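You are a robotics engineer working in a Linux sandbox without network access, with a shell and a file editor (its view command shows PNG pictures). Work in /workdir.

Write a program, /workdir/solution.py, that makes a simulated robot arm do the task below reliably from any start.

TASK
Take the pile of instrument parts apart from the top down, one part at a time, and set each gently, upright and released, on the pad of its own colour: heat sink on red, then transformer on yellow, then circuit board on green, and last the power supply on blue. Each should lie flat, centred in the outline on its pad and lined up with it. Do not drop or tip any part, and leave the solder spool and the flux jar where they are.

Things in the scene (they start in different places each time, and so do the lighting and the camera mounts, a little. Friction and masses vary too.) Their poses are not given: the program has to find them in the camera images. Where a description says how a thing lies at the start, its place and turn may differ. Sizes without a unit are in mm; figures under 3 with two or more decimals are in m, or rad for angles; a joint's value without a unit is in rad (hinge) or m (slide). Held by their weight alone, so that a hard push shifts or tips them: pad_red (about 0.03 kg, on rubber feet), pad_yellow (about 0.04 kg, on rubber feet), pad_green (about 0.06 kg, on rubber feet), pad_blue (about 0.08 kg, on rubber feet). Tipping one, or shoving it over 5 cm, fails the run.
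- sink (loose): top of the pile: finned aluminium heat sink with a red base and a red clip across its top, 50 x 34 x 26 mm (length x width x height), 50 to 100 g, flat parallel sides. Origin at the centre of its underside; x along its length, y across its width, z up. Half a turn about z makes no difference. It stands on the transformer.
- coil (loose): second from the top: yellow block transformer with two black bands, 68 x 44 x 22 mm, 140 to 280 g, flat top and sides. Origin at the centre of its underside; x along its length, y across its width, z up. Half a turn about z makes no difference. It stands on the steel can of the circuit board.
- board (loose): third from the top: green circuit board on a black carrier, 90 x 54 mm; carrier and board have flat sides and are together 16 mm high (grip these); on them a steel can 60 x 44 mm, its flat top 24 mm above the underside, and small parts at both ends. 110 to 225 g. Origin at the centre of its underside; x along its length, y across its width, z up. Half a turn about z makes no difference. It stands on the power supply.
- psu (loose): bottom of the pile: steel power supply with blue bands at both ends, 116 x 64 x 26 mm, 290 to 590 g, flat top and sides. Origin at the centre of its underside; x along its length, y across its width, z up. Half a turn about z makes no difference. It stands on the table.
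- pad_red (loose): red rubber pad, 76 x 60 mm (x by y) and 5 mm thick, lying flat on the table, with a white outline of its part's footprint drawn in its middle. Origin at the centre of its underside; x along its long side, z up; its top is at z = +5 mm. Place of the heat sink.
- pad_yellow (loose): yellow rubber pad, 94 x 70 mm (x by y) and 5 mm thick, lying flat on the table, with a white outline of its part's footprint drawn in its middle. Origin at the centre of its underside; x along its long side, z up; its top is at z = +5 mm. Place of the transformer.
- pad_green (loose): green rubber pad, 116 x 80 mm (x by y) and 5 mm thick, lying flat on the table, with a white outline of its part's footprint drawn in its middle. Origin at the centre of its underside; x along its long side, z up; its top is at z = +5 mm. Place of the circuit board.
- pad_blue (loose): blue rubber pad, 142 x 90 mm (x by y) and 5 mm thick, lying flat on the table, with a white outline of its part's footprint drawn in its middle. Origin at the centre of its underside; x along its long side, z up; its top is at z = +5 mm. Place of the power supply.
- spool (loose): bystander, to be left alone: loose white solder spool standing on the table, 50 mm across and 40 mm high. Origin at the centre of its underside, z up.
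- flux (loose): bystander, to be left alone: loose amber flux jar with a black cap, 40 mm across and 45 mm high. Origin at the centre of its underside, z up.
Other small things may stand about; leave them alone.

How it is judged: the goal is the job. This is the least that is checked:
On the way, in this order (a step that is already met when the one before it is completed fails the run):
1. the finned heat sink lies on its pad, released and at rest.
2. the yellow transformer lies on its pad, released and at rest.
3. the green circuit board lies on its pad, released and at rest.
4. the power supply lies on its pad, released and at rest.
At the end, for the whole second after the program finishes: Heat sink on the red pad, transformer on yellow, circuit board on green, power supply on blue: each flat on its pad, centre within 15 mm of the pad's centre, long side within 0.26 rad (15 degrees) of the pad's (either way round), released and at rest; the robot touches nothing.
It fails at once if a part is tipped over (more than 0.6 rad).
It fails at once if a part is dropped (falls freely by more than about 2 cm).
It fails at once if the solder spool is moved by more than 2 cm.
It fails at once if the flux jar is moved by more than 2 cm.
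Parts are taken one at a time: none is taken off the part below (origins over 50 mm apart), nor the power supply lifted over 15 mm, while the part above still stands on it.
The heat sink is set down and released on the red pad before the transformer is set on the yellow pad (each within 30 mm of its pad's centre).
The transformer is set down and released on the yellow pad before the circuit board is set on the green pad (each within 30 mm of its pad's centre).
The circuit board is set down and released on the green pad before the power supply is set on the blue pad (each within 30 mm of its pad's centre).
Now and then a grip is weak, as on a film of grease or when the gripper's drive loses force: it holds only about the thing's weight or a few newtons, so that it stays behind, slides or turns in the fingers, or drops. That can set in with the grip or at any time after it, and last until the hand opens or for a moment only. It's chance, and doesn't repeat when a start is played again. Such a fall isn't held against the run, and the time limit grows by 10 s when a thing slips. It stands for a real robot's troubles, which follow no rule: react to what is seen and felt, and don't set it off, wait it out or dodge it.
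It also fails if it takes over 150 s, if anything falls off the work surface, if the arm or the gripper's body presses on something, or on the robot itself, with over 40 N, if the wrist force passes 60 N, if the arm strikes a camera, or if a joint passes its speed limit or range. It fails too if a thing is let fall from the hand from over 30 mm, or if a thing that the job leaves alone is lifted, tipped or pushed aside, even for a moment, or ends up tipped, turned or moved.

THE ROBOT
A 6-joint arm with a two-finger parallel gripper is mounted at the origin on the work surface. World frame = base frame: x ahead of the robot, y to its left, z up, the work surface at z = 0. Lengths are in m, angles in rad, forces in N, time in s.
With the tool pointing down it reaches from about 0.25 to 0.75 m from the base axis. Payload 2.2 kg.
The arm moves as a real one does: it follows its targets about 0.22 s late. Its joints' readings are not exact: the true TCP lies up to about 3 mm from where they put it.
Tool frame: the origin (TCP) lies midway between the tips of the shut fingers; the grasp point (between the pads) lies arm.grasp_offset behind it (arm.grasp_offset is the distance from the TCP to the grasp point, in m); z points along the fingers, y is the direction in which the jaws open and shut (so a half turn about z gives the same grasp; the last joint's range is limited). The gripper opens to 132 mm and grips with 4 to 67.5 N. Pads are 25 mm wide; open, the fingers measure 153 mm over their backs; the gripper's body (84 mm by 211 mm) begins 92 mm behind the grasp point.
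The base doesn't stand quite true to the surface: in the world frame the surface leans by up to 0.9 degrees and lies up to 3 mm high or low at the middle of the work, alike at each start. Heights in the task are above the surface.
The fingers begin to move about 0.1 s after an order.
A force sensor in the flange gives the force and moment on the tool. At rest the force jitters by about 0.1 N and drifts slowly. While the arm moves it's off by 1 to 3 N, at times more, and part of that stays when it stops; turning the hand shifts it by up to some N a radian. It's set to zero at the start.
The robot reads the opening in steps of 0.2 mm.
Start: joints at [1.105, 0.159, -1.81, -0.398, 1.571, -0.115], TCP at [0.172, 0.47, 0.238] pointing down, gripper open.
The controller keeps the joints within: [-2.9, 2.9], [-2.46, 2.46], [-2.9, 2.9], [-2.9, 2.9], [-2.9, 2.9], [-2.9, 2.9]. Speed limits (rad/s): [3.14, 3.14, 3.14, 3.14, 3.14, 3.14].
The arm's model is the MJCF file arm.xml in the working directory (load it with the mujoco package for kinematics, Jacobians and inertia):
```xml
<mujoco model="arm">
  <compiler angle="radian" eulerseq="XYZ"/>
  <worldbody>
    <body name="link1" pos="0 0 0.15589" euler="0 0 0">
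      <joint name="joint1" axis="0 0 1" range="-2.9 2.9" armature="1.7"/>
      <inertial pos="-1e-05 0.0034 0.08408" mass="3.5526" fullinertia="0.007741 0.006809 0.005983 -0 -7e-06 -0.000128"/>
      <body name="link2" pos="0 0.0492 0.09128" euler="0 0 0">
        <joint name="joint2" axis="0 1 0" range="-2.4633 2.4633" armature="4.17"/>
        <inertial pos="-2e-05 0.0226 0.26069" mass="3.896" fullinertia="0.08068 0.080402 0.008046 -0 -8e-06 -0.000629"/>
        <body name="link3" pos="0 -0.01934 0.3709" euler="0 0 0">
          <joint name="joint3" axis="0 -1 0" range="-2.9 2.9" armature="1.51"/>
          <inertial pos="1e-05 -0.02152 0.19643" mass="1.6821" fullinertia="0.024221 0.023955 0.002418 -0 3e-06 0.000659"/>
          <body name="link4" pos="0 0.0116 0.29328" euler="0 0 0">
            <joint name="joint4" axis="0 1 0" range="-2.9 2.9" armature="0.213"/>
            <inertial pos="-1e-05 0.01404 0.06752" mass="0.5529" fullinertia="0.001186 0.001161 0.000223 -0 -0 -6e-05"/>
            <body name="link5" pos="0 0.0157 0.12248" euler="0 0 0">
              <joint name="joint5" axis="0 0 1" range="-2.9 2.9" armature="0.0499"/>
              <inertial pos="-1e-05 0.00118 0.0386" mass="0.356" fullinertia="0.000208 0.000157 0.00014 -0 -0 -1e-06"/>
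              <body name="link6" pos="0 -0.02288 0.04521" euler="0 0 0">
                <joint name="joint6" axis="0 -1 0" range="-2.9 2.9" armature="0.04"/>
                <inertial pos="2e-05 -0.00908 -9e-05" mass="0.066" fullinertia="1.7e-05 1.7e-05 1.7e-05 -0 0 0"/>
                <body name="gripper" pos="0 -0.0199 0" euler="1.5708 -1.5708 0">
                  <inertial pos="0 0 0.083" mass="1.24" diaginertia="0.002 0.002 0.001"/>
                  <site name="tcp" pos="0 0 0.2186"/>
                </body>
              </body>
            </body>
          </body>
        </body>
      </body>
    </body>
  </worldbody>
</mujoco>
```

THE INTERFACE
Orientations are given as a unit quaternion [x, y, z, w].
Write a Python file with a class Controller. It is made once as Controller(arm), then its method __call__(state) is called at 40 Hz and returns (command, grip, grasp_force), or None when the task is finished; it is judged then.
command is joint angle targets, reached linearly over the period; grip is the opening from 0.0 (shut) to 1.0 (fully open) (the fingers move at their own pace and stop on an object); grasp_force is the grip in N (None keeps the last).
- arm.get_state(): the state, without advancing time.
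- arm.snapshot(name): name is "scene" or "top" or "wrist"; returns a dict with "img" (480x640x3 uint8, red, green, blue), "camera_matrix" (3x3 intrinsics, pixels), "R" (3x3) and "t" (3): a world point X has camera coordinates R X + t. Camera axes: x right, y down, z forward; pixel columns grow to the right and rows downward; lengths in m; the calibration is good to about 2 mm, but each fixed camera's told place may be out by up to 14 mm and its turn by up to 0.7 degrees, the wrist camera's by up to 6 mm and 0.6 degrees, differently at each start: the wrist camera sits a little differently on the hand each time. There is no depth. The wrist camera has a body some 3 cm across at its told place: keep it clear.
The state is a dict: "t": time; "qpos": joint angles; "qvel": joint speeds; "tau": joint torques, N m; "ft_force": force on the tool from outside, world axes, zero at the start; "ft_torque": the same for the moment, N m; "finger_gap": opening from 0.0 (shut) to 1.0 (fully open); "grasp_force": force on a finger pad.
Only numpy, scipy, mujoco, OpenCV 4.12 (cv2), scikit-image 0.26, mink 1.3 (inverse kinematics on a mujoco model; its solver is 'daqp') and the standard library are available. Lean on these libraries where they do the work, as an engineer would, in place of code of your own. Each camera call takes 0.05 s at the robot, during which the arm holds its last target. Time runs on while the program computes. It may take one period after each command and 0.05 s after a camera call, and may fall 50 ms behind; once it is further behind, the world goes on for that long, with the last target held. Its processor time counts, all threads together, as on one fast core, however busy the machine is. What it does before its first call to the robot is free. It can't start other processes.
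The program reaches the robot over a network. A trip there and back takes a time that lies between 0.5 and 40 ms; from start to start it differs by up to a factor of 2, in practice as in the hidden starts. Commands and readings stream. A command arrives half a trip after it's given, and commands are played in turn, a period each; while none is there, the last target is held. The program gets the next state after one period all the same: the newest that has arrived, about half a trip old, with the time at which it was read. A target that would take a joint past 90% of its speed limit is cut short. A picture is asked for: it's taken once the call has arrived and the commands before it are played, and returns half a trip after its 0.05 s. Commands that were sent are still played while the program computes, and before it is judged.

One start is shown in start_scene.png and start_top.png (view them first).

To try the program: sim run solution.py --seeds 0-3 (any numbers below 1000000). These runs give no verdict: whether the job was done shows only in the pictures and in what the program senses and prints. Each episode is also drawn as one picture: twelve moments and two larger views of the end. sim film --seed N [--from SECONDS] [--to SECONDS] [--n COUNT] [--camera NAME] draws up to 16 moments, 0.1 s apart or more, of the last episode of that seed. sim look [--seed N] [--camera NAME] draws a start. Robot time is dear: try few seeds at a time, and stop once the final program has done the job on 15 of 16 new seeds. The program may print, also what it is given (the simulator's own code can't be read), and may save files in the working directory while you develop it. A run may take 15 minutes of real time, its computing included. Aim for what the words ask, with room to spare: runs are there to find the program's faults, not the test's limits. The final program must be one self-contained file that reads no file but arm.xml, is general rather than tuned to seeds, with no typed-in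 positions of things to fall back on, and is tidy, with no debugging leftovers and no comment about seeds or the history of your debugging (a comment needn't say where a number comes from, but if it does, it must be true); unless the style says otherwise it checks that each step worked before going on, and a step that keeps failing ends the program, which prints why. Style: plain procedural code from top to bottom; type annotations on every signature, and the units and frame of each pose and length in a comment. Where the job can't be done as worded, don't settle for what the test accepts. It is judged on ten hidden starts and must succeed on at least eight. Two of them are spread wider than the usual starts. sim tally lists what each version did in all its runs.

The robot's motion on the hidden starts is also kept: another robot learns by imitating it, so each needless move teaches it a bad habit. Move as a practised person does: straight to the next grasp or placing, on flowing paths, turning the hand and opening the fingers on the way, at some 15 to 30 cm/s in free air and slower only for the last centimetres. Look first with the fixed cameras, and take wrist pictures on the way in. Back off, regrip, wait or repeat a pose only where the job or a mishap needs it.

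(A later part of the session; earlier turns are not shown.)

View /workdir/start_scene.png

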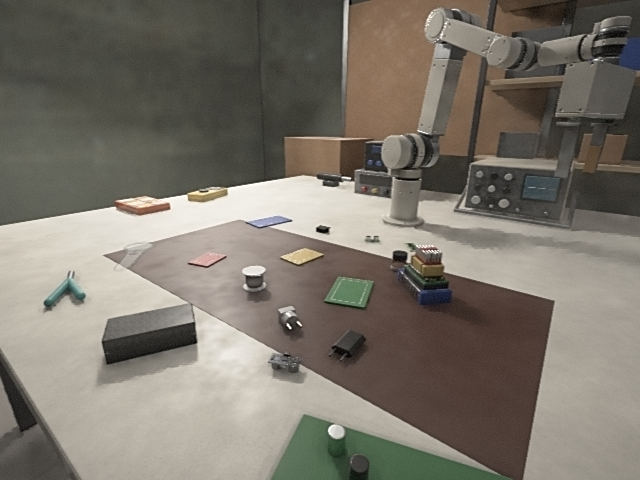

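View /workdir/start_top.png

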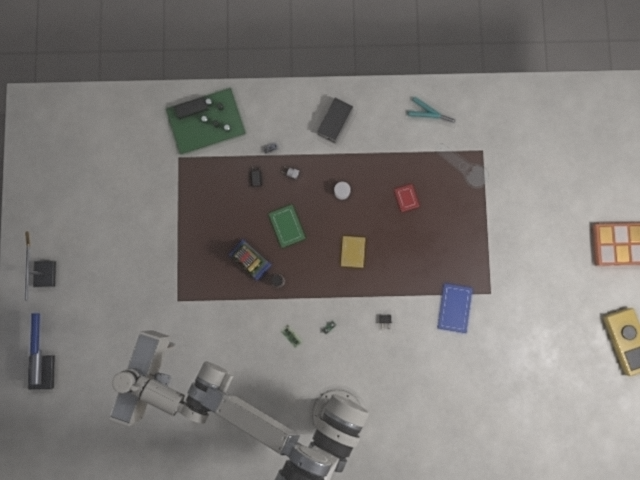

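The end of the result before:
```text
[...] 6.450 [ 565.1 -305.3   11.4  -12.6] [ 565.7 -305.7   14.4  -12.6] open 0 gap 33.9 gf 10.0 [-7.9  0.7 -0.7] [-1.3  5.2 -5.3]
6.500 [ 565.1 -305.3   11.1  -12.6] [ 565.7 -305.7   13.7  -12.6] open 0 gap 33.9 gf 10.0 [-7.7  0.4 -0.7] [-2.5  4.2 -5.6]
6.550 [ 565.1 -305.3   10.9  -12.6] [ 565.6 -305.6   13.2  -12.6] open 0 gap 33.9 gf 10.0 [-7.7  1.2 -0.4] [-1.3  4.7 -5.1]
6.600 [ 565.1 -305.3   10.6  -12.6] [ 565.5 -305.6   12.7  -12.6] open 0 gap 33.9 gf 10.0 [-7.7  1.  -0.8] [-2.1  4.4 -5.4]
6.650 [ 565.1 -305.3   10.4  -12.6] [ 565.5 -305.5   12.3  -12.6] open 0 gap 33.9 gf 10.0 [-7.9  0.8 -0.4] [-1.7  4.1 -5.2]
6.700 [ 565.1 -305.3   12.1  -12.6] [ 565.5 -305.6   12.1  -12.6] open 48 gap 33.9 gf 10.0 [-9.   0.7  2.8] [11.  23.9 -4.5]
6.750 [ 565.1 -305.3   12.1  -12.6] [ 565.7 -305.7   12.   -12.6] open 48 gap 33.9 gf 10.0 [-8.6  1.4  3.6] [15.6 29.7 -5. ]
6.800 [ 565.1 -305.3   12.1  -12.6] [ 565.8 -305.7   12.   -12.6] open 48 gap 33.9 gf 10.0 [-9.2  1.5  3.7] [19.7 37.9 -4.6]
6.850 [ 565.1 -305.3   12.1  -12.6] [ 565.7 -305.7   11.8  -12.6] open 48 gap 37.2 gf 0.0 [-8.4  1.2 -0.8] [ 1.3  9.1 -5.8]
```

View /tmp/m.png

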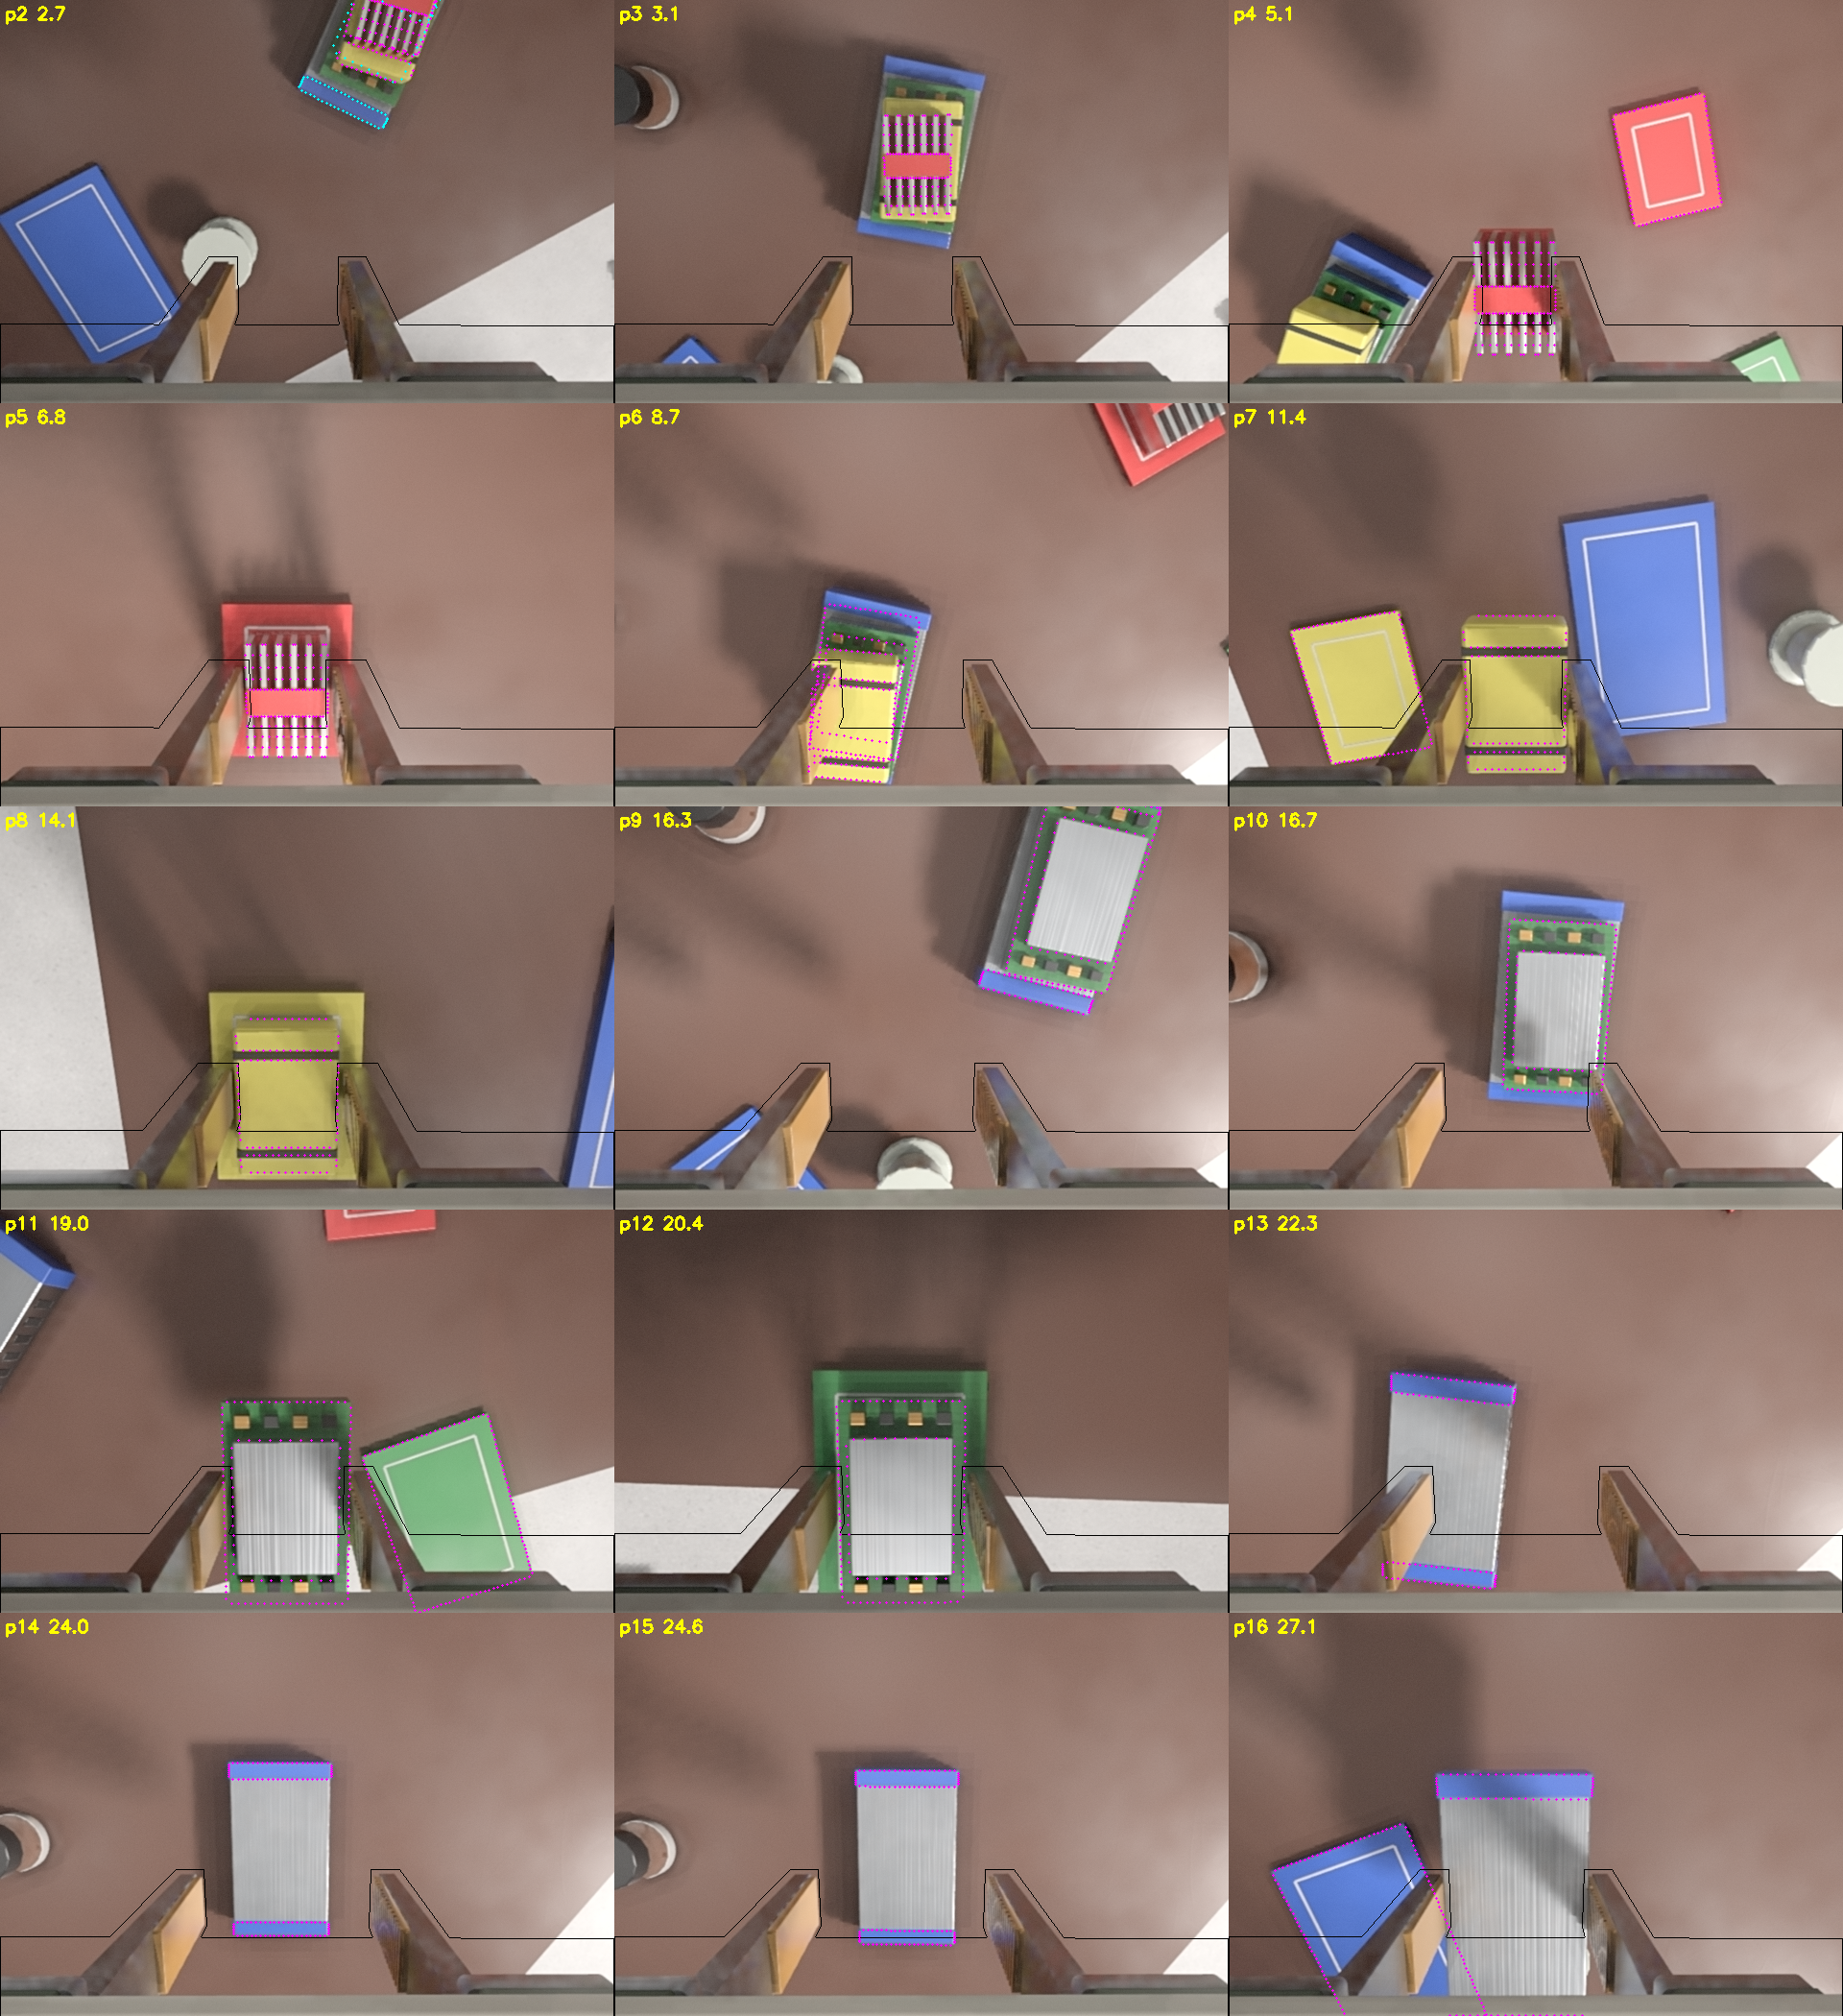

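```bash
cd /workdir; cat > dev/t_dyn.py <<'E'
import pickle,numpy as np
from scipy.optimize import least_squares
from scipy.signal import lsim
np.set_printoptions(precision=3,suppress=True,linewidth=200)
for f,T in (('hover',17.5),('cal',15)):
  L=[l for l in pickle.load(open(f'dev/data/{f}_1bcba6.pkl','rb'))['log']]
  t=np.array([l[0]['t'] for l in L]); q=np.array([l[0]['qpos'] for l in L]); qc=np.array([l[2] for l in L]); k=t<T; t,q,qc=t[k],q[k],qc[k]
  # command i is reached at the time of state i+1
  tt=np.arange(0,t[-1],.0025)
  for j in range(6):
    kt=np.r_[np.c_[t[1:]-.025,t[1:]-1e-6].ravel()]; kq=np.c_[np.r_[qc[0,j],qc[:-2,j]],qc[:-1,j]].ravel()
    def res(x):
        u=np.interp(tt-x[0],kt,kq)-qc[0,j]
        return np.interp(t,tt,lsim(([1],[x[2]**2,x[1],1]),u,tt)[1])+qc[0,j]-q[:,j]
    s=least_squares(res,[.1,.1,.04],diff_step=1e-2); print(f,j,s.x,'total',s.x[:2].sum().round(3),'rms mrad',(s.fun.std()*1000).round(2),'max',(abs(s.fun).max()*1000).round(1))
E
python dev/t_dyn.py
cat > dev/rect.py <<'E'
import sys,pickle; sys.path.insert(0,'.')
from solution import *
d=pickle.load(open(f'dev/data/run_1bcba6.pkl','rb')); out=[]
for pic,name,z0,z in ((15,'psu',0,26),(10,'board',26,16),(10,'board',26,24),(6,'coil',50,22),(3,'sink',72,26),(16,'psu',None,26)):
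    f=[f for f in d['fits'] if f['pic']==pic and f['name']==name][0]; p=d['pics'][pic]; P=f['pose'].copy()
    if z0 is None: P=f['guess']
    else:
        eye=np.linalg.inv(f['camera'])[:3,3]; top=P[:3,3]+[0,0,z/1000]; P[:3,3]=eye+(top-eye)*((z0+z)/1000-eye[2])/(top[2]-eye[2])-[0,0,z/1000]
    x,y=np.meshgrid(np.arange(-62,62,.125),np.arange(-40,40,.125))
    U=project(p['camera_matrix'],f['camera']@P,np.stack([x,y,0*x+z],-1)/1000).astype('f4'); im=cv2.remap(p['img'],U,None,cv2.INTER_CUBIC); lin=(im/255.)**2.2
    def pk(pr,o,cue):
        g=np.gradient(cue_strength(pr,cue)); a=abs(g); return [round(j/8-o,2) for j in range(4,len(g)-8) if a[j]>.4*a.max() and a[j]==a[max(j-8,0):j+9].max()]
    cue=dict(psu=BLUE,board=GREEN if z==16 else PALE,coil=YELLOW,sink=RED)[name]
    print(name,z,'x',pk(lin[240:400].mean(0),62,cue)); xs={'psu':(51,56),'board':(-20,20),'coil':(0,15),'sink':(-3,3)}[name]; print('  y',pk(lin[:,(62+xs[0])*8:(62+xs[1])*8].mean(1),40,cue))
    if name=='sink': print('  fins',pk(lin[:,72*8:82*8].mean(1),40,PALE),pk(lin[43*8-4:43*8+4].mean(0),62,PALE))
    if name=='psu': print('  steel',pk(lin[:,72*8:102*8].mean(1),40,PALE))
    out.append(im[...,::-1])
cv2.imwrite('/tmp/m.png',np.vstack([np.hstack(out[i:i+2]) for i in (0,2,4)]))
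E
python dev/rect.py
```

View /tmp/m.png

```text
hover 0 [0.084 0.151 0.053] total 0.234 rms mrad 2.25 max 6.7
hover 1 [ 0.112  0.135 -0.012] total 0.247 rms mrad 3.87 max 8.9
hover 2 [ 0.1    0.138 -0.027] total 0.238 rms mrad 3.14 max 8.8
hover 3 [0.099 0.146 0.005] total 0.245 rms mrad 2.95 max 7.4
hover 4 [0.1  0.1  0.04] total 0.2 rms mrad 0.03 max 0.2
hover 5 [0.051 0.177 0.077] total 0.228 rms mrad 0.64 max 2.8
cal 0 [ 0.107  0.135 -0.015] total 0.242 rms mrad 3.47 max 9.8
cal 1 [ 0.112  0.148 -0.027] total 0.26 rms mrad 3.39 max 9.6
cal 2 [ 0.106  0.136 -0.009] total 0.241 rms mrad 3.51 max 11.9
cal 3 [ 0.098  0.14  -0.   ] total 0.238 rms mrad 3.75 max 20.1
cal 4 [0.043 0.188 0.085] total 0.231 rms mrad 1.4 max 7.8
cal 5 [0.034 0.207 0.089] total 0.241 rms mrad 10.2 max 61.3
psu 26 x [-57.75, -48.75, -46.75, 48.38, 58.62]
  y [-32.25, 32.38]
  steel [-31.5, 31.5]
board 16 x [-52.12, -44.88, 52.75, 57.0]
  y [-26.88, -24.0, -22.62]
board 24 x [-49.0, -29.12, 29.5, 52.38, 56.38]
  y [-21.62, 21.62]
coil 22 x [-33.25, -24.75, -20.62, 20.38, 24.38, 32.88, 34.12]
  y [-22.0]
sink 26 x [-40.62, -5.62, 6.0, 51.0]
  y [-20.75, -17.38, 16.38]
  fins [-14.38, -10.5, -8.12, -4.25, -1.75, 2.0, 4.5, 8.25, 10.75, 14.5, 17.0] [-39.62, -32.88, -27.88, -24.38, -5.62, 6.38, 24.88, 50.62]
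psu 26 x [49.0, 58.38]
  y [-31.12, 30.12]
  steel [-30.0, -8.88, -0.75, 5.88, 13.12, 29.12]
```

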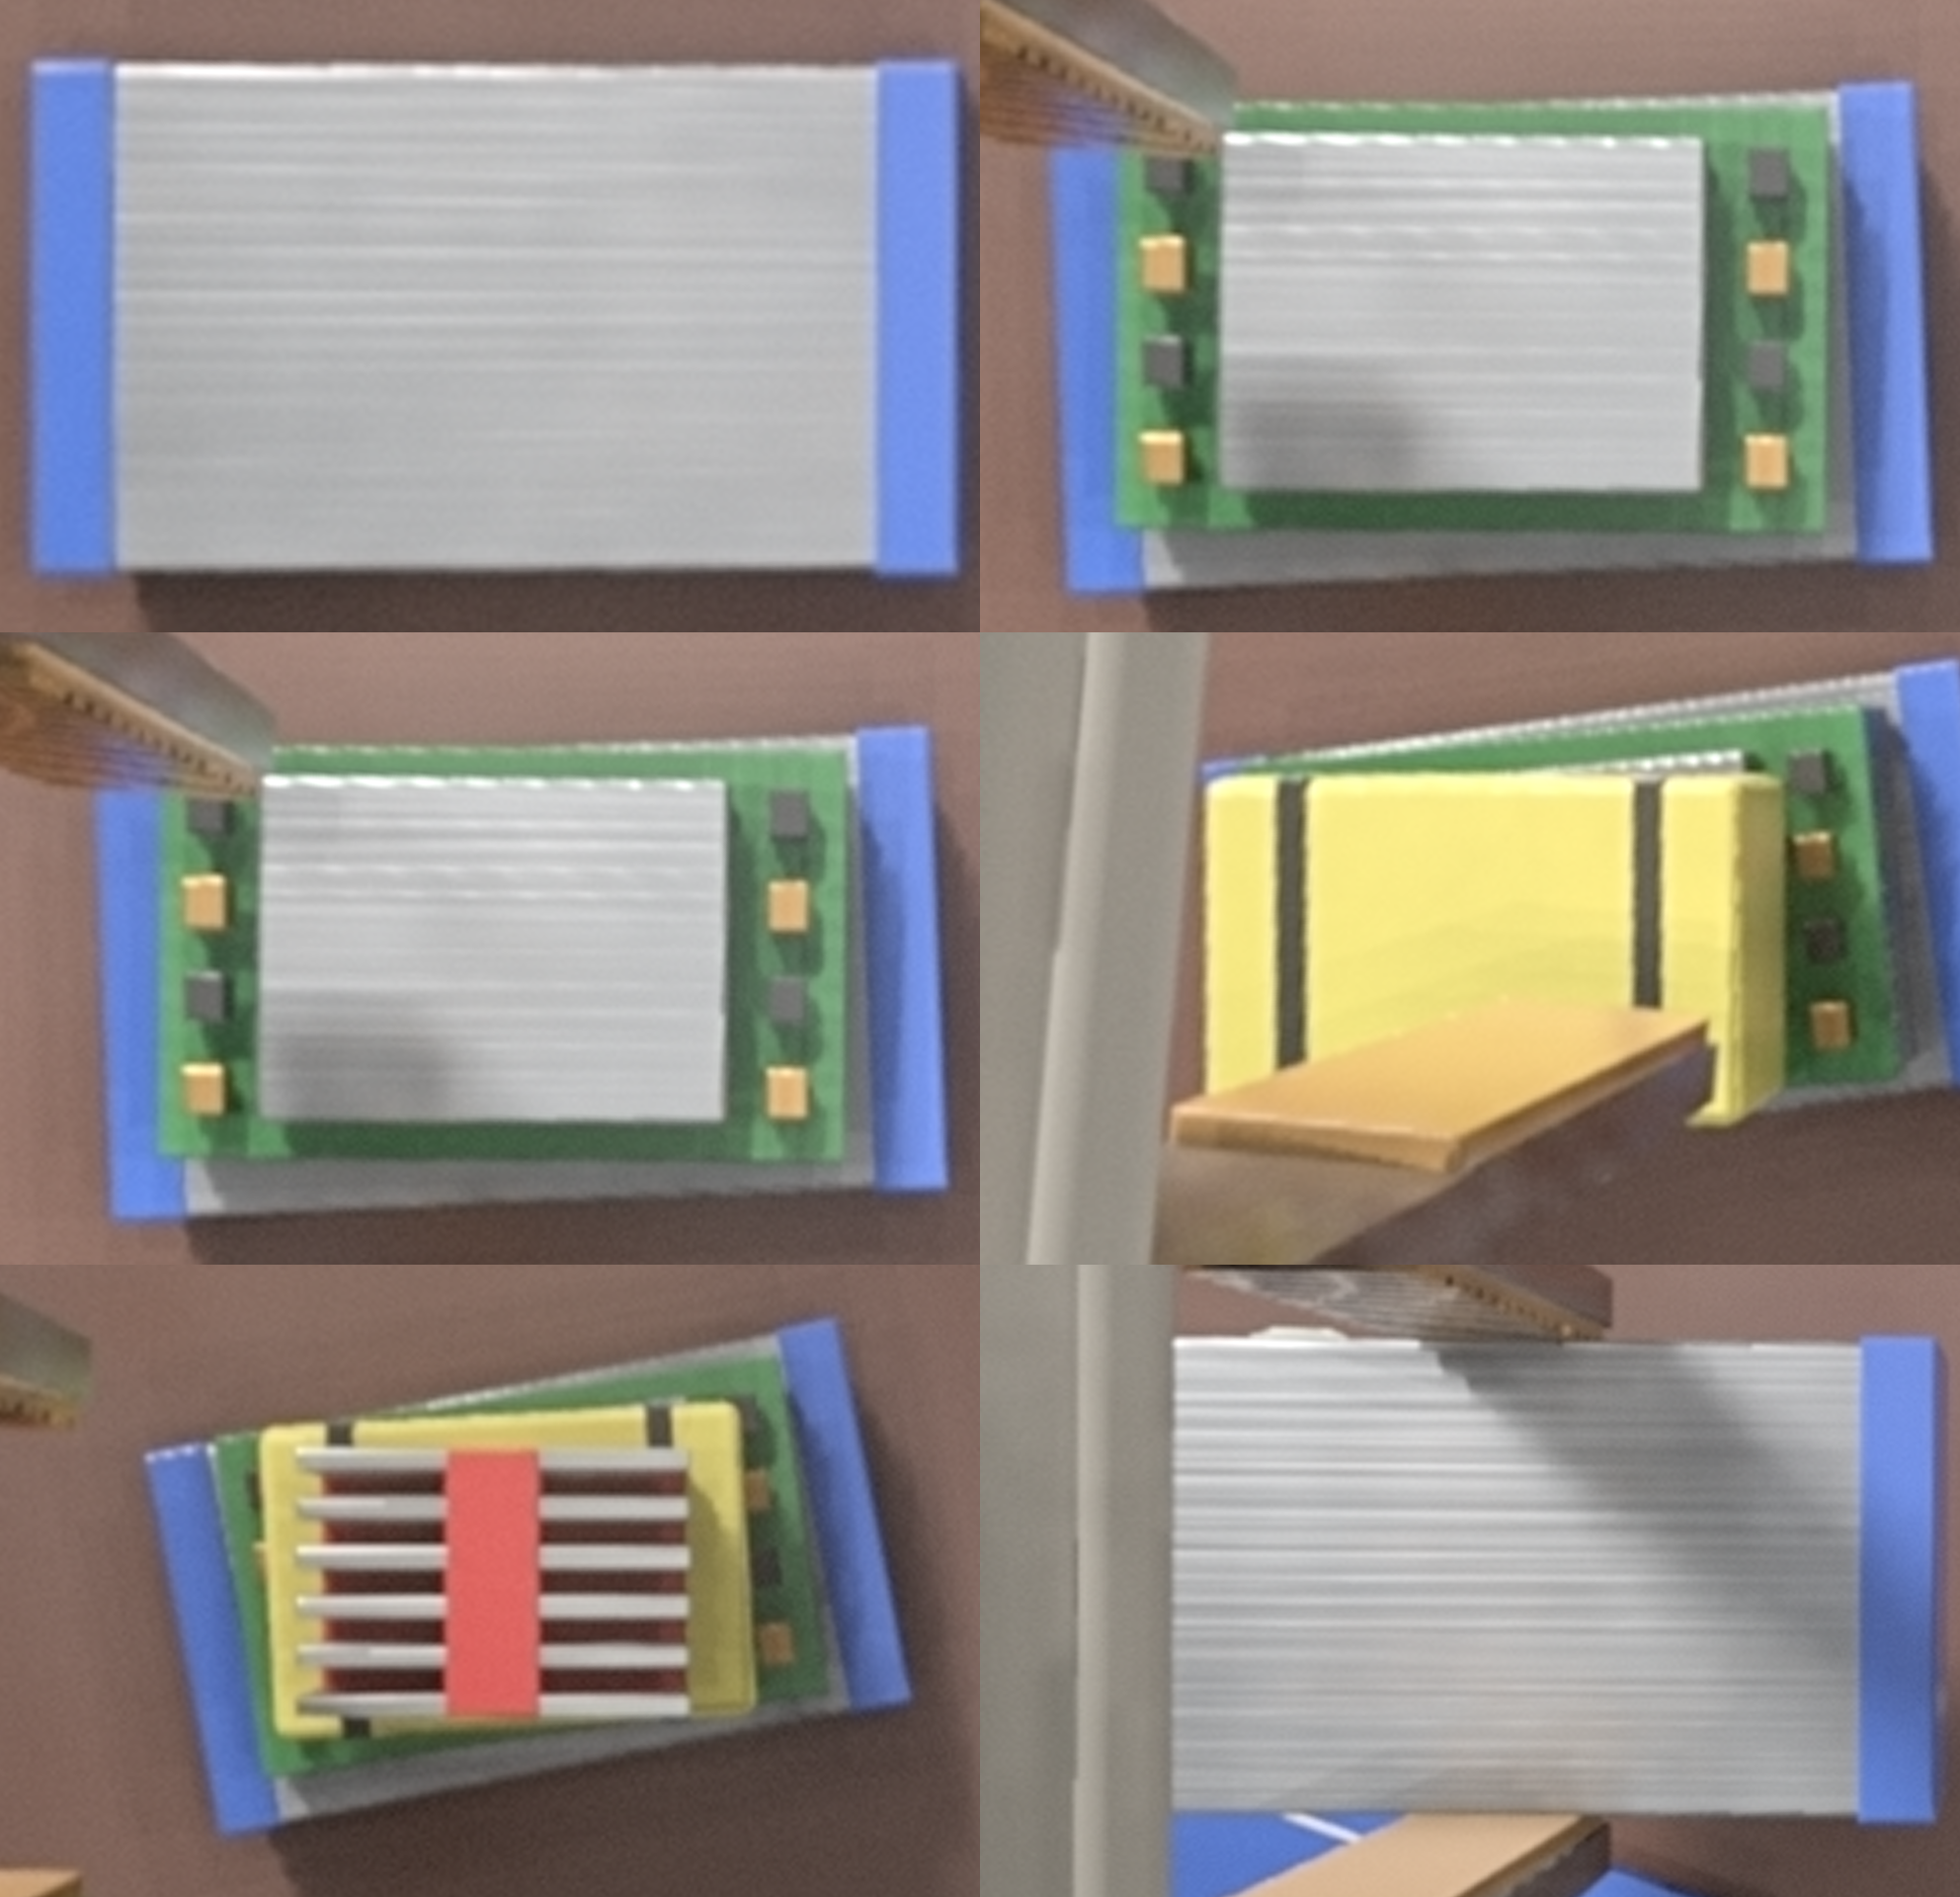

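```bash
cd /workdir; python dev/lg.py 1bcba6 25.0 26.4 2; echo; python dev/lg.py 1bcba6 27.9 28.6; echo;  python dev/lg.py 1bcba6 13.4 14.2 2; echo;  python dev/lg.py 1bcba6 3.8 4.6
```

```text
25.000 [563.1 -56.4   9.8 -56.4] [566.8 -57.4  39.1 -56.4] open 78 gap 78.1 gf 0.0 [-8.7  4.4 -0.8] [ -0.9   6.7 -12.5]
25.050 [563.1 -56.4   9.2 -56.4] [566.7 -57.2  32.4 -56.4] open 78 gap 78.1 gf 0.0 [-10.3   5.1  -0.3] [ -0.4   7.6 -13.1]
25.100 [563.1 -56.4   9.1 -56.4] [566.6 -57.1  27.  -56.4] open 78 gap 78.1 gf 0.0 [-8.6  4.8  0.3] [ -0.5   5.4 -11.2]
25.150 [563.1 -56.4   9.1 -56.4] [566.4 -57.   22.5 -56.4] open 78 gap 78.1 gf 0.0 [-9.   5.3  0. ] [ -1.7   5.6 -12.9]
25.200 [563.1 -56.4   9.1 -56.4] [565.8 -56.9  18.8 -56.4] open 78 gap 78.1 gf 0.0 [-9.4  4.9 -0.2] [ -1.6   6.3 -13. ]
25.250 [563.1 -56.4   9.1 -56.4] [565.1 -56.7  15.9 -56.4] open 78 gap 78.1 gf 0.0 [-9.8  5.  -0.1] [ -0.8   6.7 -12.4]
25.300 [563.1 -56.4   9.1 -56.4] [564.6 -56.6  13.9 -56.4] open 78 gap 78.1 gf 0.0 [-9.6  5.1  0.1] [ -0.5   6.7 -12.8]
25.350 [563.1 -56.4   9.1 -56.4] [564.3 -56.6  12.5 -56.4] open 78 gap 78.1 gf 0.0 [-10.    4.7  -0.3] [ -0.6   6.6 -13. ]
25.400 [563.1 -56.4   9.1 -56.4] [564.1 -56.6  11.6 -56.4] open 78 gap 78.1 gf 0.0 [-9.9  4.8  0.3] [ -1.7   6.4 -13. ]
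25.450 [563.1 -56.4   9.1 -56.4] [563.9 -56.6  11.  -56.4] open 0 gap 78.1 gf 0.0 [-9.7  4.6  0.1] [ -1.    6.1 -12.5]
25.500 [563.1 -56.4   9.1 -56.4] [563.8 -56.6  10.6 -56.4] open 0 gap 78.1 gf 0.0 [-9.8  4.7 -0.3] [ -0.8   6.3 -12.4]
25.550 [563.1 -56.4   9.1 -56.4] [563.7 -56.5  10.2 -56.4] open 0 gap 77.7 gf 0.0 [-9.6  4.7 -0.7] [ -0.5   5.9 -12.3]
25.600 [563.1 -56.4   9.1 -56.4] [563.6 -56.5   9.9 -56.4] open 0 gap 70.3 gf 0.0 [-9.6  5.2  0.3] [ -0.6   5.8 -13. ]
25.650 [563.1 -56.4   9.1 -56.4] [563.5 -56.5   9.8 -56.4] open 0 gap 63.7 gf 20.0 [-10.8   5.9   1.7] [ 19.8  36.7 -11.3]
25.700 [563.1 -56.4   9.5 -56.4] [563.6 -56.6   9.8 -56.4] open 0 gap 63.7 gf 20.0 [-10.9   5.1   3. ] [  4.   46.  -12.8]
25.750 [563.1 -56.4  11.1 -56.4] [563.6 -56.6   9.8 -56.4] open 0 gap 63.7 gf 20.0 [-11.1   5.3   3.3] [ -1.8  50.1 -13.2]
25.800 [563.1 -56.4  14.2 -56.4] [563.6 -56.6   9.8 -56.4] open 0 gap 63.7 gf 20.0 [-11.1   5.3   3.5] [  0.7  50.9 -12.3]
25.850 [563.1 -56.4  19.1 -56.4] [563.6 -56.6   9.8 -56.4] open 0 gap 63.7 gf 20.0 [-10.7   5.5   3.3] [  0.8  50.  -12.1]
25.900 [563.1 -56.4  25.5 -56.4] [563.6 -56.6   9.8 -56.4] open 0 gap 63.7 gf 20.0 [-11.1   5.3   3.7] [  0.8  49.8 -13.1]
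25.950 [563.1 -56.4  33.1 -56.4] [563.5 -56.5   9.8 -56.4] open 0 gap 63.7 gf 20.0 [-7.1  4.9  0.2] [ -3.5 -39.7 -12.9]
26.000 [563.1 -56.3  41.1 -56.4] [561.9 -56.2  10.2 -56.4] open 0 gap 63.7 gf 20.0 [-10.   5.  -5.] [ -3.5   4.3 -12.1]
26.050 [563.  -55.7  49.1 -56.3] [560.2 -55.8  12.4 -56.4] open 0 gap 63.7 gf 20.0 [-8.7  4.8 -5.6] [ -0.3  10.1 -12.4]
26.100 [562.7 -54.1  57.  -56. ] [559.4 -55.7  17.1 -56.4] open 0 gap 63.7 gf 20.0 [-8.4  5.4 -5.5] [ -1.4   5.1 -12.4]
26.150 [562.2 -51.3  64.4 -55.4] [558.9 -55.5  23.3 -56.4] open 0 gap 63.7 gf 20.0 [-9.2  4.3 -5.2] [ -3.2   0.9 -13.3]
26.200 [561.5 -47.   70.5 -54.6] [558.1 -55.3  29.7 -56.4] open 0 gap 63.7 gf 20.0 [-9.4  4.7 -5.2] [-12.4   8.8 -12.4]
26.250 [560.5 -41.   74.9 -53.5] [557.6 -54.5  36.5 -56.3] open 0 gap 63.7 gf 20.0 [-8.6  3.7 -5.4] [ -8.7   7.8 -12.4]
26.300 [559.2 -33.2  77.6 -52. ] [557.6 -53.2  43.7 -56.1] open 0 gap 63.7 gf 20.0 [-9.4  3.9 -4.6] [ -9.8   3.7 -12.2]
26.350 [557.6 -23.8  78.7 -50.2] [557.6 -51.   50.7 -55.7] open 0 gap 63.7 gf 20.0 [-9.3  2.9 -4.6] [-13.3   2.3 -13.9]
26.400 [555.7 -12.9  79.  -48.2] [557.5 -47.6  57.  -55. ] open 0 gap 63.7 gf 20.0 [-10.1   3.2  -4.8] [-13.6   3.4 -13.2]

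27.917 [519.1 215.9  17.4  -5.1] [520.3 216.5  39.   -5.3] open 0 gap 63.7 gf 20.0 [-8.6  0.1 -5. ] [ 1.2 20.4 -4.8]
27.942 [519.1 215.9  17.2  -5.1] [520.2 216.8  36.4  -5.2] open 0 gap 63.7 gf 20.0 [-7.7  0.1 -4.6] [ 0.8 21.2 -4.3]
27.967 [519.1 215.9  17.   -5.1] [520.1 216.9  34.1  -5.2] open 0 gap 63.7 gf 20.0 [-8.1  0.5 -5.1] [-0.1 22.6 -4.1]
27.992 [519.1 215.9  16.9  -5.1] [520.1 217.   32.   -5.2] open 0 gap 63.7 gf 20.0 [-7.4  0.6 -5. ] [ 1.2 21.5 -3.7]
28.017 [519.1 215.9  16.7  -5.1] [520.1 217.   30.   -5.1] open 0 gap 63.7 gf 20.0 [-7.5  0.6 -4.4] [-0.  19.2 -3.8]
28.042 [519.1 215.9  16.6  -5.1] [520.1 217.   28.2  -5.1] open 0 gap 63.7 gf 20.0 [-7.2  0.5 -5. ] [ 0.  18.6 -4.9]
28.067 [519.1 215.9  16.5  -5.1] [520.  217.   26.5  -5.1] open 0 gap 63.7 gf 20.0 [-7.3  0.1 -4.8] [-0.5 19.8 -4.1]
28.092 [519.1 215.9  16.4  -5.1] [519.9 216.9  25.   -5.1] open 0 gap 63.7 gf 20.0 [-7.3  0.7 -4. ] [-2.3 15.5 -4.2]
28.117 [519.1 215.9  16.2  -5.1] [520.1 216.8  24.   -5.1] open 0 gap 63.7 gf 20.0 [-6.6  0.4  0.4] [-13.7  20.3  -2.1]
28.142 [519.1 215.9  16.1  -5.1] [520.4 216.8  23.2  -5.1] open 0 gap 63.7 gf 20.0 [-6.6 -0.2  0.5] [-22.5  23.3  -2.3]
28.167 [519.1 215.9  16.   -5.1] [520.7 216.8  22.6  -5.1] open 0 gap 63.7 gf 20.0 [-6.8  0.   0.4] [-27.   17.7  -1.7]
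28.192 [519.1 215.9  15.9  -5.1] [520.9 216.9  22.1  -5.1] open 0 gap 63.7 gf 20.0 [-6.5  0.1  0.6] [-20.3  10.1  -0.8]
28.217 [519.1 215.9  15.7  -5.1] [520.9 216.9  21.5  -5.1] open 0 gap 63.7 gf 20.0 [-6.3  1.   0.8] [-12.7   8.2  -1.1]
28.242 [519.1 215.9  15.6  -5.1] [520.9 216.9  21.   -5.1] open 0 gap 63.7 gf 20.0 [-6.2  0.3  1.4] [-10.8   4.5  -0.9]
28.267 [519.1 215.9  20.9  -5.1] [521.2 217.   20.9  -5.1] open 78 gap 63.7 gf 20.0 [-12.6  -1.   13.5] [-73.9 119.5 -12.5]
28.292 [519.1 215.9  20.9  -5.1] [521.5 217.   20.9  -5.1] open 78 gap 63.7 gf 20.0 [-11.6  -1.5  13.3] [-72.7 114.5 -12.9]
28.317 [519.1 215.9  20.9  -5.1] [521.8 217.1  20.9  -5.1] open 78 gap 63.7 gf 20.0 [-11.5  -1.2  13.5] [-76.9 112.5 -11.6]
28.342 [519.1 215.9  20.9  -5.1] [521.9 217.1  20.9  -5.1] open 78 gap 63.7 gf 20.0 [-11.3  -0.9  13.8] [-75.7 111.  -12.7]
28.367 [519.1 215.9  20.9  -5.1] [521.9 217.1  20.9  -5.1] open 78 gap 63.7 gf 20.0 [-11.5  -1.1  12.9] [-74.6 107.6 -12.2]
28.392 [519.1 215.9  20.9  -5.1] [521.9 217.2  20.8  -5.1] open 78 gap 64.1 gf 0.0 [-6.6  0.2  2.8] [ 5.1  2.4 -4.6]
28.417 [519.1 215.9  20.9  -5.1] [521.5 217.   20.4  -5.1] open 78 gap 67.0 gf 0.0 [-9.3 -0.6 -2.8] [-7.6 29.6 -5.2]
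28.508 [519.1 215.9  20.9  -5.1] [520.6 216.7  19.8  -5.1] open 78 gap 76.2 gf 0.0 [-7.   0.3  0.8] [ 0.2 12.  -4.1]
28.533 [519.1 215.9  20.9  -5.1] [520.2 216.6  19.5  -5.1] open 78 gap 77.0 gf 0.0 [-7.7 -0.1  0.1] [-3.1 13.5 -4.5]
28.558 [519.1 215.9  20.9  -5.1] [519.8 216.5  19.2  -5.1] open 78 gap 77.5 gf 0.0 [-7.5 -0.3 -0.1] [-0.6 13.5 -4.3]
28.583 [519.1 215.9  20.9  -5.1] [519.5 216.4  19.   -5.1] open 78 gap 77.7 gf 0.0 [-7.4 -0.2 -0.4] [-2.1 13.2 -3.5]

13.408 [520.2 403.6  11.8  -2.9] [520.3 403.7  13.2  -2.9] open 0 gap 43.8 gf 14.0 [-7.2 -0.3 -2.5] [-2.5 -0.1 -4.1]
13.458 [520.2 403.6  11.6  -2.9] [520.3 403.7  13.   -2.9] open 0 gap 43.8 gf 14.0 [-6.8  0.1 -2. ] [-2.6  0.3 -3.2]
13.508 [520.2 403.6  11.3  -2.9] [520.3 403.7  12.7  -2.9] open 0 gap 43.8 gf 14.0 [-7.2  0.3 -1.6] [-2.2  0.1 -3.9]
13.558 [520.2 403.6  11.1  -2.9] [520.3 403.7  12.4  -2.9] open 0 gap 43.8 gf 14.0 [-7.   0.2 -1.9] [-2.9 -0.9 -2.8]
13.608 [520.2 403.6  10.9  -2.9] [520.2 403.7  12.2  -2.9] open 0 gap 43.8 gf 14.0 [-6.8 -0.1 -2.3] [-2.5  0.4 -3.2]
13.658 [520.2 403.6  10.8  -2.9] [520.2 403.7  11.9  -2.9] open 0 gap 43.8 gf 14.0 [-6.9  0.1 -2.2] [-3.2  0.  -3.8]
13.708 [520.2 403.6  10.8  -2.9] [520.2 403.7  11.6  -2.9] open 0 gap 43.8 gf 14.0 [-7.1  0.1 -2.5] [-2.2 -0.2 -4. ]
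13.758 [520.2 403.6  10.8  -2.9] [520.3 403.7  11.6  -2.9] open 0 gap 43.8 gf 14.0 [-7.5  0.1 -0.5] [-5.6  6.1 -3.5]
13.808 [520.2 403.6  10.8  -2.9] [520.4 403.8  11.5  -2.9] open 0 gap 43.8 gf 14.0 [-7.4 -0.2 -0.8] [-8.   8.  -3.8]
13.858 [520.2 403.6  10.8  -2.9] [520.5 403.8  11.5  -2.9] open 0 gap 43.8 gf 14.0 [-7.6  0.2 -0.4] [-9.5 10.1 -3. ]
13.908 [520.2 403.6  10.8  -2.9] [520.5 403.8  11.5  -2.9] open 0 gap 43.8 gf 14.0 [-7.7 -0.3  0.3] [-10.8  12.5  -4.8]
13.958 [520.2 403.6  11.5  -2.9] [520.5 403.9  11.5  -2.9] open 58 gap 43.8 gf 14.0 [-8.2 -0.1  0.6] [-12.1  13.7  -4.6]
14.008 [520.2 403.6  11.5  -2.9] [520.5 403.9  11.4  -2.9] open 58 gap 43.8 gf 14.0 [-8.  -0.2  0.9] [-13.9  15.7  -3.7]
14.058 [520.2 403.6  11.5  -2.9] [520.5 403.9  11.4  -2.9] open 58 gap 43.8 gf 14.0 [-8.  -0.1  0.9] [-13.6  16.7  -3.9]
14.108 [520.2 403.6  11.5  -2.9] [520.5 403.8  11.4  -2.9] open 58 gap 47.0 gf 0.0 [-7.2 -0.2 -0. ] [-5.   3.  -3.5]

3.808 [557.8 -58.9  77.8 -45.1] [556.8 -58.4  79.8 -45.2] open 0 gap 48.1 gf 0.0 [-10.    4.   -0.4] [ -0.2   5.6 -11.5]
3.833 [557.8 -58.9  77.8 -45.1] [557.  -58.5  79.5 -45.2] open 0 gap 48.1 gf 0.0 [-9.9  4.1 -0.5] [ -0.1   5.2 -10.8]
3.858 [557.8 -58.9  77.8 -45.1] [557.2 -58.6  79.2 -45.2] open 0 gap 48.1 gf 0.0 [-9.8  4.2 -0.2] [ -1.2   5.3 -11.1]
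3.883 [557.8 -58.9  77.8 -45.1] [557.3 -58.6  79.  -45.2] open 0 gap 48.1 gf 0.0 [-9.6  3.8  0. ] [ -1.3   5.7 -11. ]
3.908 [557.8 -58.9  77.8 -45.1] [557.4 -58.6  78.9 -45.2] open 0 gap 48.1 gf 0.0 [-10.3   3.9   0.5] [ -1.3   5.6 -11.1]
3.933 [557.8 -58.9  77.8 -45.1] [557.5 -58.7  78.7 -45.2] open 0 gap 47.7 gf 0.0 [-10.2   4.    0. ] [ -2.1   5.  -10.8]
3.958 [557.8 -58.9  77.8 -45.1] [557.6 -58.7  78.6 -45.1] open 0 gap 44.8 gf 0.0 [-10.1   4.1   0. ] [ -1.9   5.2 -11.4]
3.983 [557.8 -58.9  77.8 -45.1] [557.6 -58.7  78.5 -45.1] open 0 gap 40.3 gf 0.0 [-9.9  4.2  0.3] [ -1.3   5.  -11.3]
4.008 [557.8 -58.9  77.8 -45.1] [557.7 -58.7  78.4 -45.1] open 0 gap 34.7 gf 1.0 [-9.8  4.1 -0.2] [ 15.  -11.4 -11.5]
4.033 [557.8 -58.9  77.8 -45.1] [557.8 -58.7  78.4 -45.1] open 0 gap 33.9 gf 10.0 [-10.4   3.7   1.5] [  0.6  17.4 -11.5]
4.058 [557.8 -58.9  78.  -45.1] [557.9 -58.8  78.4 -45.1] open 0 gap 33.9 gf 10.0 [-10.1   4.4   1.5] [  2.1  19.1 -11.8]
4.083 [557.8 -59.   78.2 -45.1] [557.9 -58.8  78.4 -45.1] open 0 gap 33.9 gf 10.0 [-10.5   4.1   1.9] [  3.5  21.5 -11.3]
4.108 [557.8 -59.1  78.7 -45.1] [558.  -58.8  78.4 -45.1] open 0 gap 33.9 gf 10.0 [-10.    4.4   1.8] [  3.7  23.1 -11.4]
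4.133 [557.8 -59.4  79.6 -45.1] [558.  -58.8  78.4 -45.1] open 0 gap 33.9 gf 10.0 [-10.5   4.2   1.9] [  4.6  24.8 -11.5]
4.158 [557.8 -59.9  80.7 -45. ] [558.1 -58.8  78.4 -45.1] open 0 gap 33.9 gf 10.0 [-10.6   4.2   2.3] [  5.6  24.2 -11.2]
4.183 [557.9 -60.6  82.3 -44.9] [558.1 -58.9  78.4 -45.1] open 0 gap 33.9 gf 10.0 [-10.3   4.2   1.8] [  5.9  21.5 -12.3]
4.208 [557.9 -61.6  84.3 -44.8] [558.1 -58.9  78.4 -45.1] open 0 gap 33.9 gf 10.0 [-10.    4.2   0.9] [  7.6  15.  -11.5]
4.233 [557.9 -63.   86.6 -44.6] [558.1 -58.9  78.5 -45.1] open 0 gap 33.9 gf 10.0 [-9.9  3.8  0.4] [  5.8   9.7 -11.3]
4.258 [558.  -64.7  89.2 -44.3] [558.1 -59.   78.5 -45.1] open 0 gap 33.9 gf 10.0 [-9.9  3.7 -0.6] [  0.6   7.3 -11.2]
4.283 [558.  -66.9  91.9 -44.1] [558.2 -59.2  78.6 -45.1] open 0 gap 33.9 gf 10.0 [-10.1   4.4  -1.2] [  1.    7.5 -11.3]
4.308 [558.1 -69.4  94.6 -43.7] [558.4 -59.5  78.7 -45. ] open 0 gap 33.9 gf 10.0 [-9.3  4.  -0.6] [  1.6   4.2 -11.6]
4.333 [558.2 -72.4  97.2 -43.3] [558.4 -59.8  78.8 -45. ] open 0 gap 33.9 gf 10.0 [-9.8  4.2  0.2] [  1.1   3.4 -11.8]
4.358 [558.3 -75.8  99.6 -42.8] [558.  -60.3  78.7 -44.9] open 0 gap 33.9 gf 10.0 [-9.1  4.4 -1. ] [  2.8   3.6 -10.9]
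4.383 [558.4 -79.7 101.5 -42.3] [557.6 -60.9  79.  -44.8] open 0 gap 33.9 gf 10.0 [-9.6  4.8 -1.2] [  3.3   4.9 -11.4]
4.408 [558.5 -84.  103.1 -41.7] [557.2 -61.7  79.8 -44.6] open 0 gap 33.9 gf 10.0 [-10.2   4.5  -0.8] [  3.9   7.6 -10.6]
4.433 [558.7 -88.7 104.3 -41.1] [556.9 -62.8  81.1 -44.4] open 0 gap 33.9 gf 10.0 [-9.8  4.1 -1.3] [  5.3   7.5 -10.9]
4.458 [558.8 -93.8 105.1 -40.4] [556.9 -64.2  82.9 -44.2] open 0 gap 33.9 gf 10.0 [-10.    4.5  -1.1] [  5.6   8.  -10.6]
4.483 [559.  -99.3 105.6 -39.7] [557.1 -66.   85.1 -44. ] open 0 gap 33.9 gf 10.0 [-9.8  5.  -0.8] [  6.2   7.3 -10.4]
4.508 [ 559.1 -105.1  105.9  -38.9] [557.5 -68.2  87.6 -43.7] open 0 gap 33.9 gf 10.0 [-9.8  5.1 -0.4] [  6.5   6.  -11.7]
4.533 [ 559.3 -111.2  106.   -38.1] [557.9 -70.6  90.  -43.3] open 0 gap 33.9 gf 10.0 [-9.   4.8  0. ] [  6.8   5.2 -10.3]
4.558 [ 559.5 -117.5  106.   -37.2] [558.4 -73.5  92.3 -42.9] open 0 gap 33.9 gf 10.0 [-8.9  4.3  0.7] [  6.8   4.8 -10.4]
4.583 [ 559.7 -124.   106.   -36.3] [558.8 -76.7  94.4 -42.5] open 0 gap 33.9 gf 10.0 [-9.1  3.6  1. ] [  6.5   5.3 -11.3]
```

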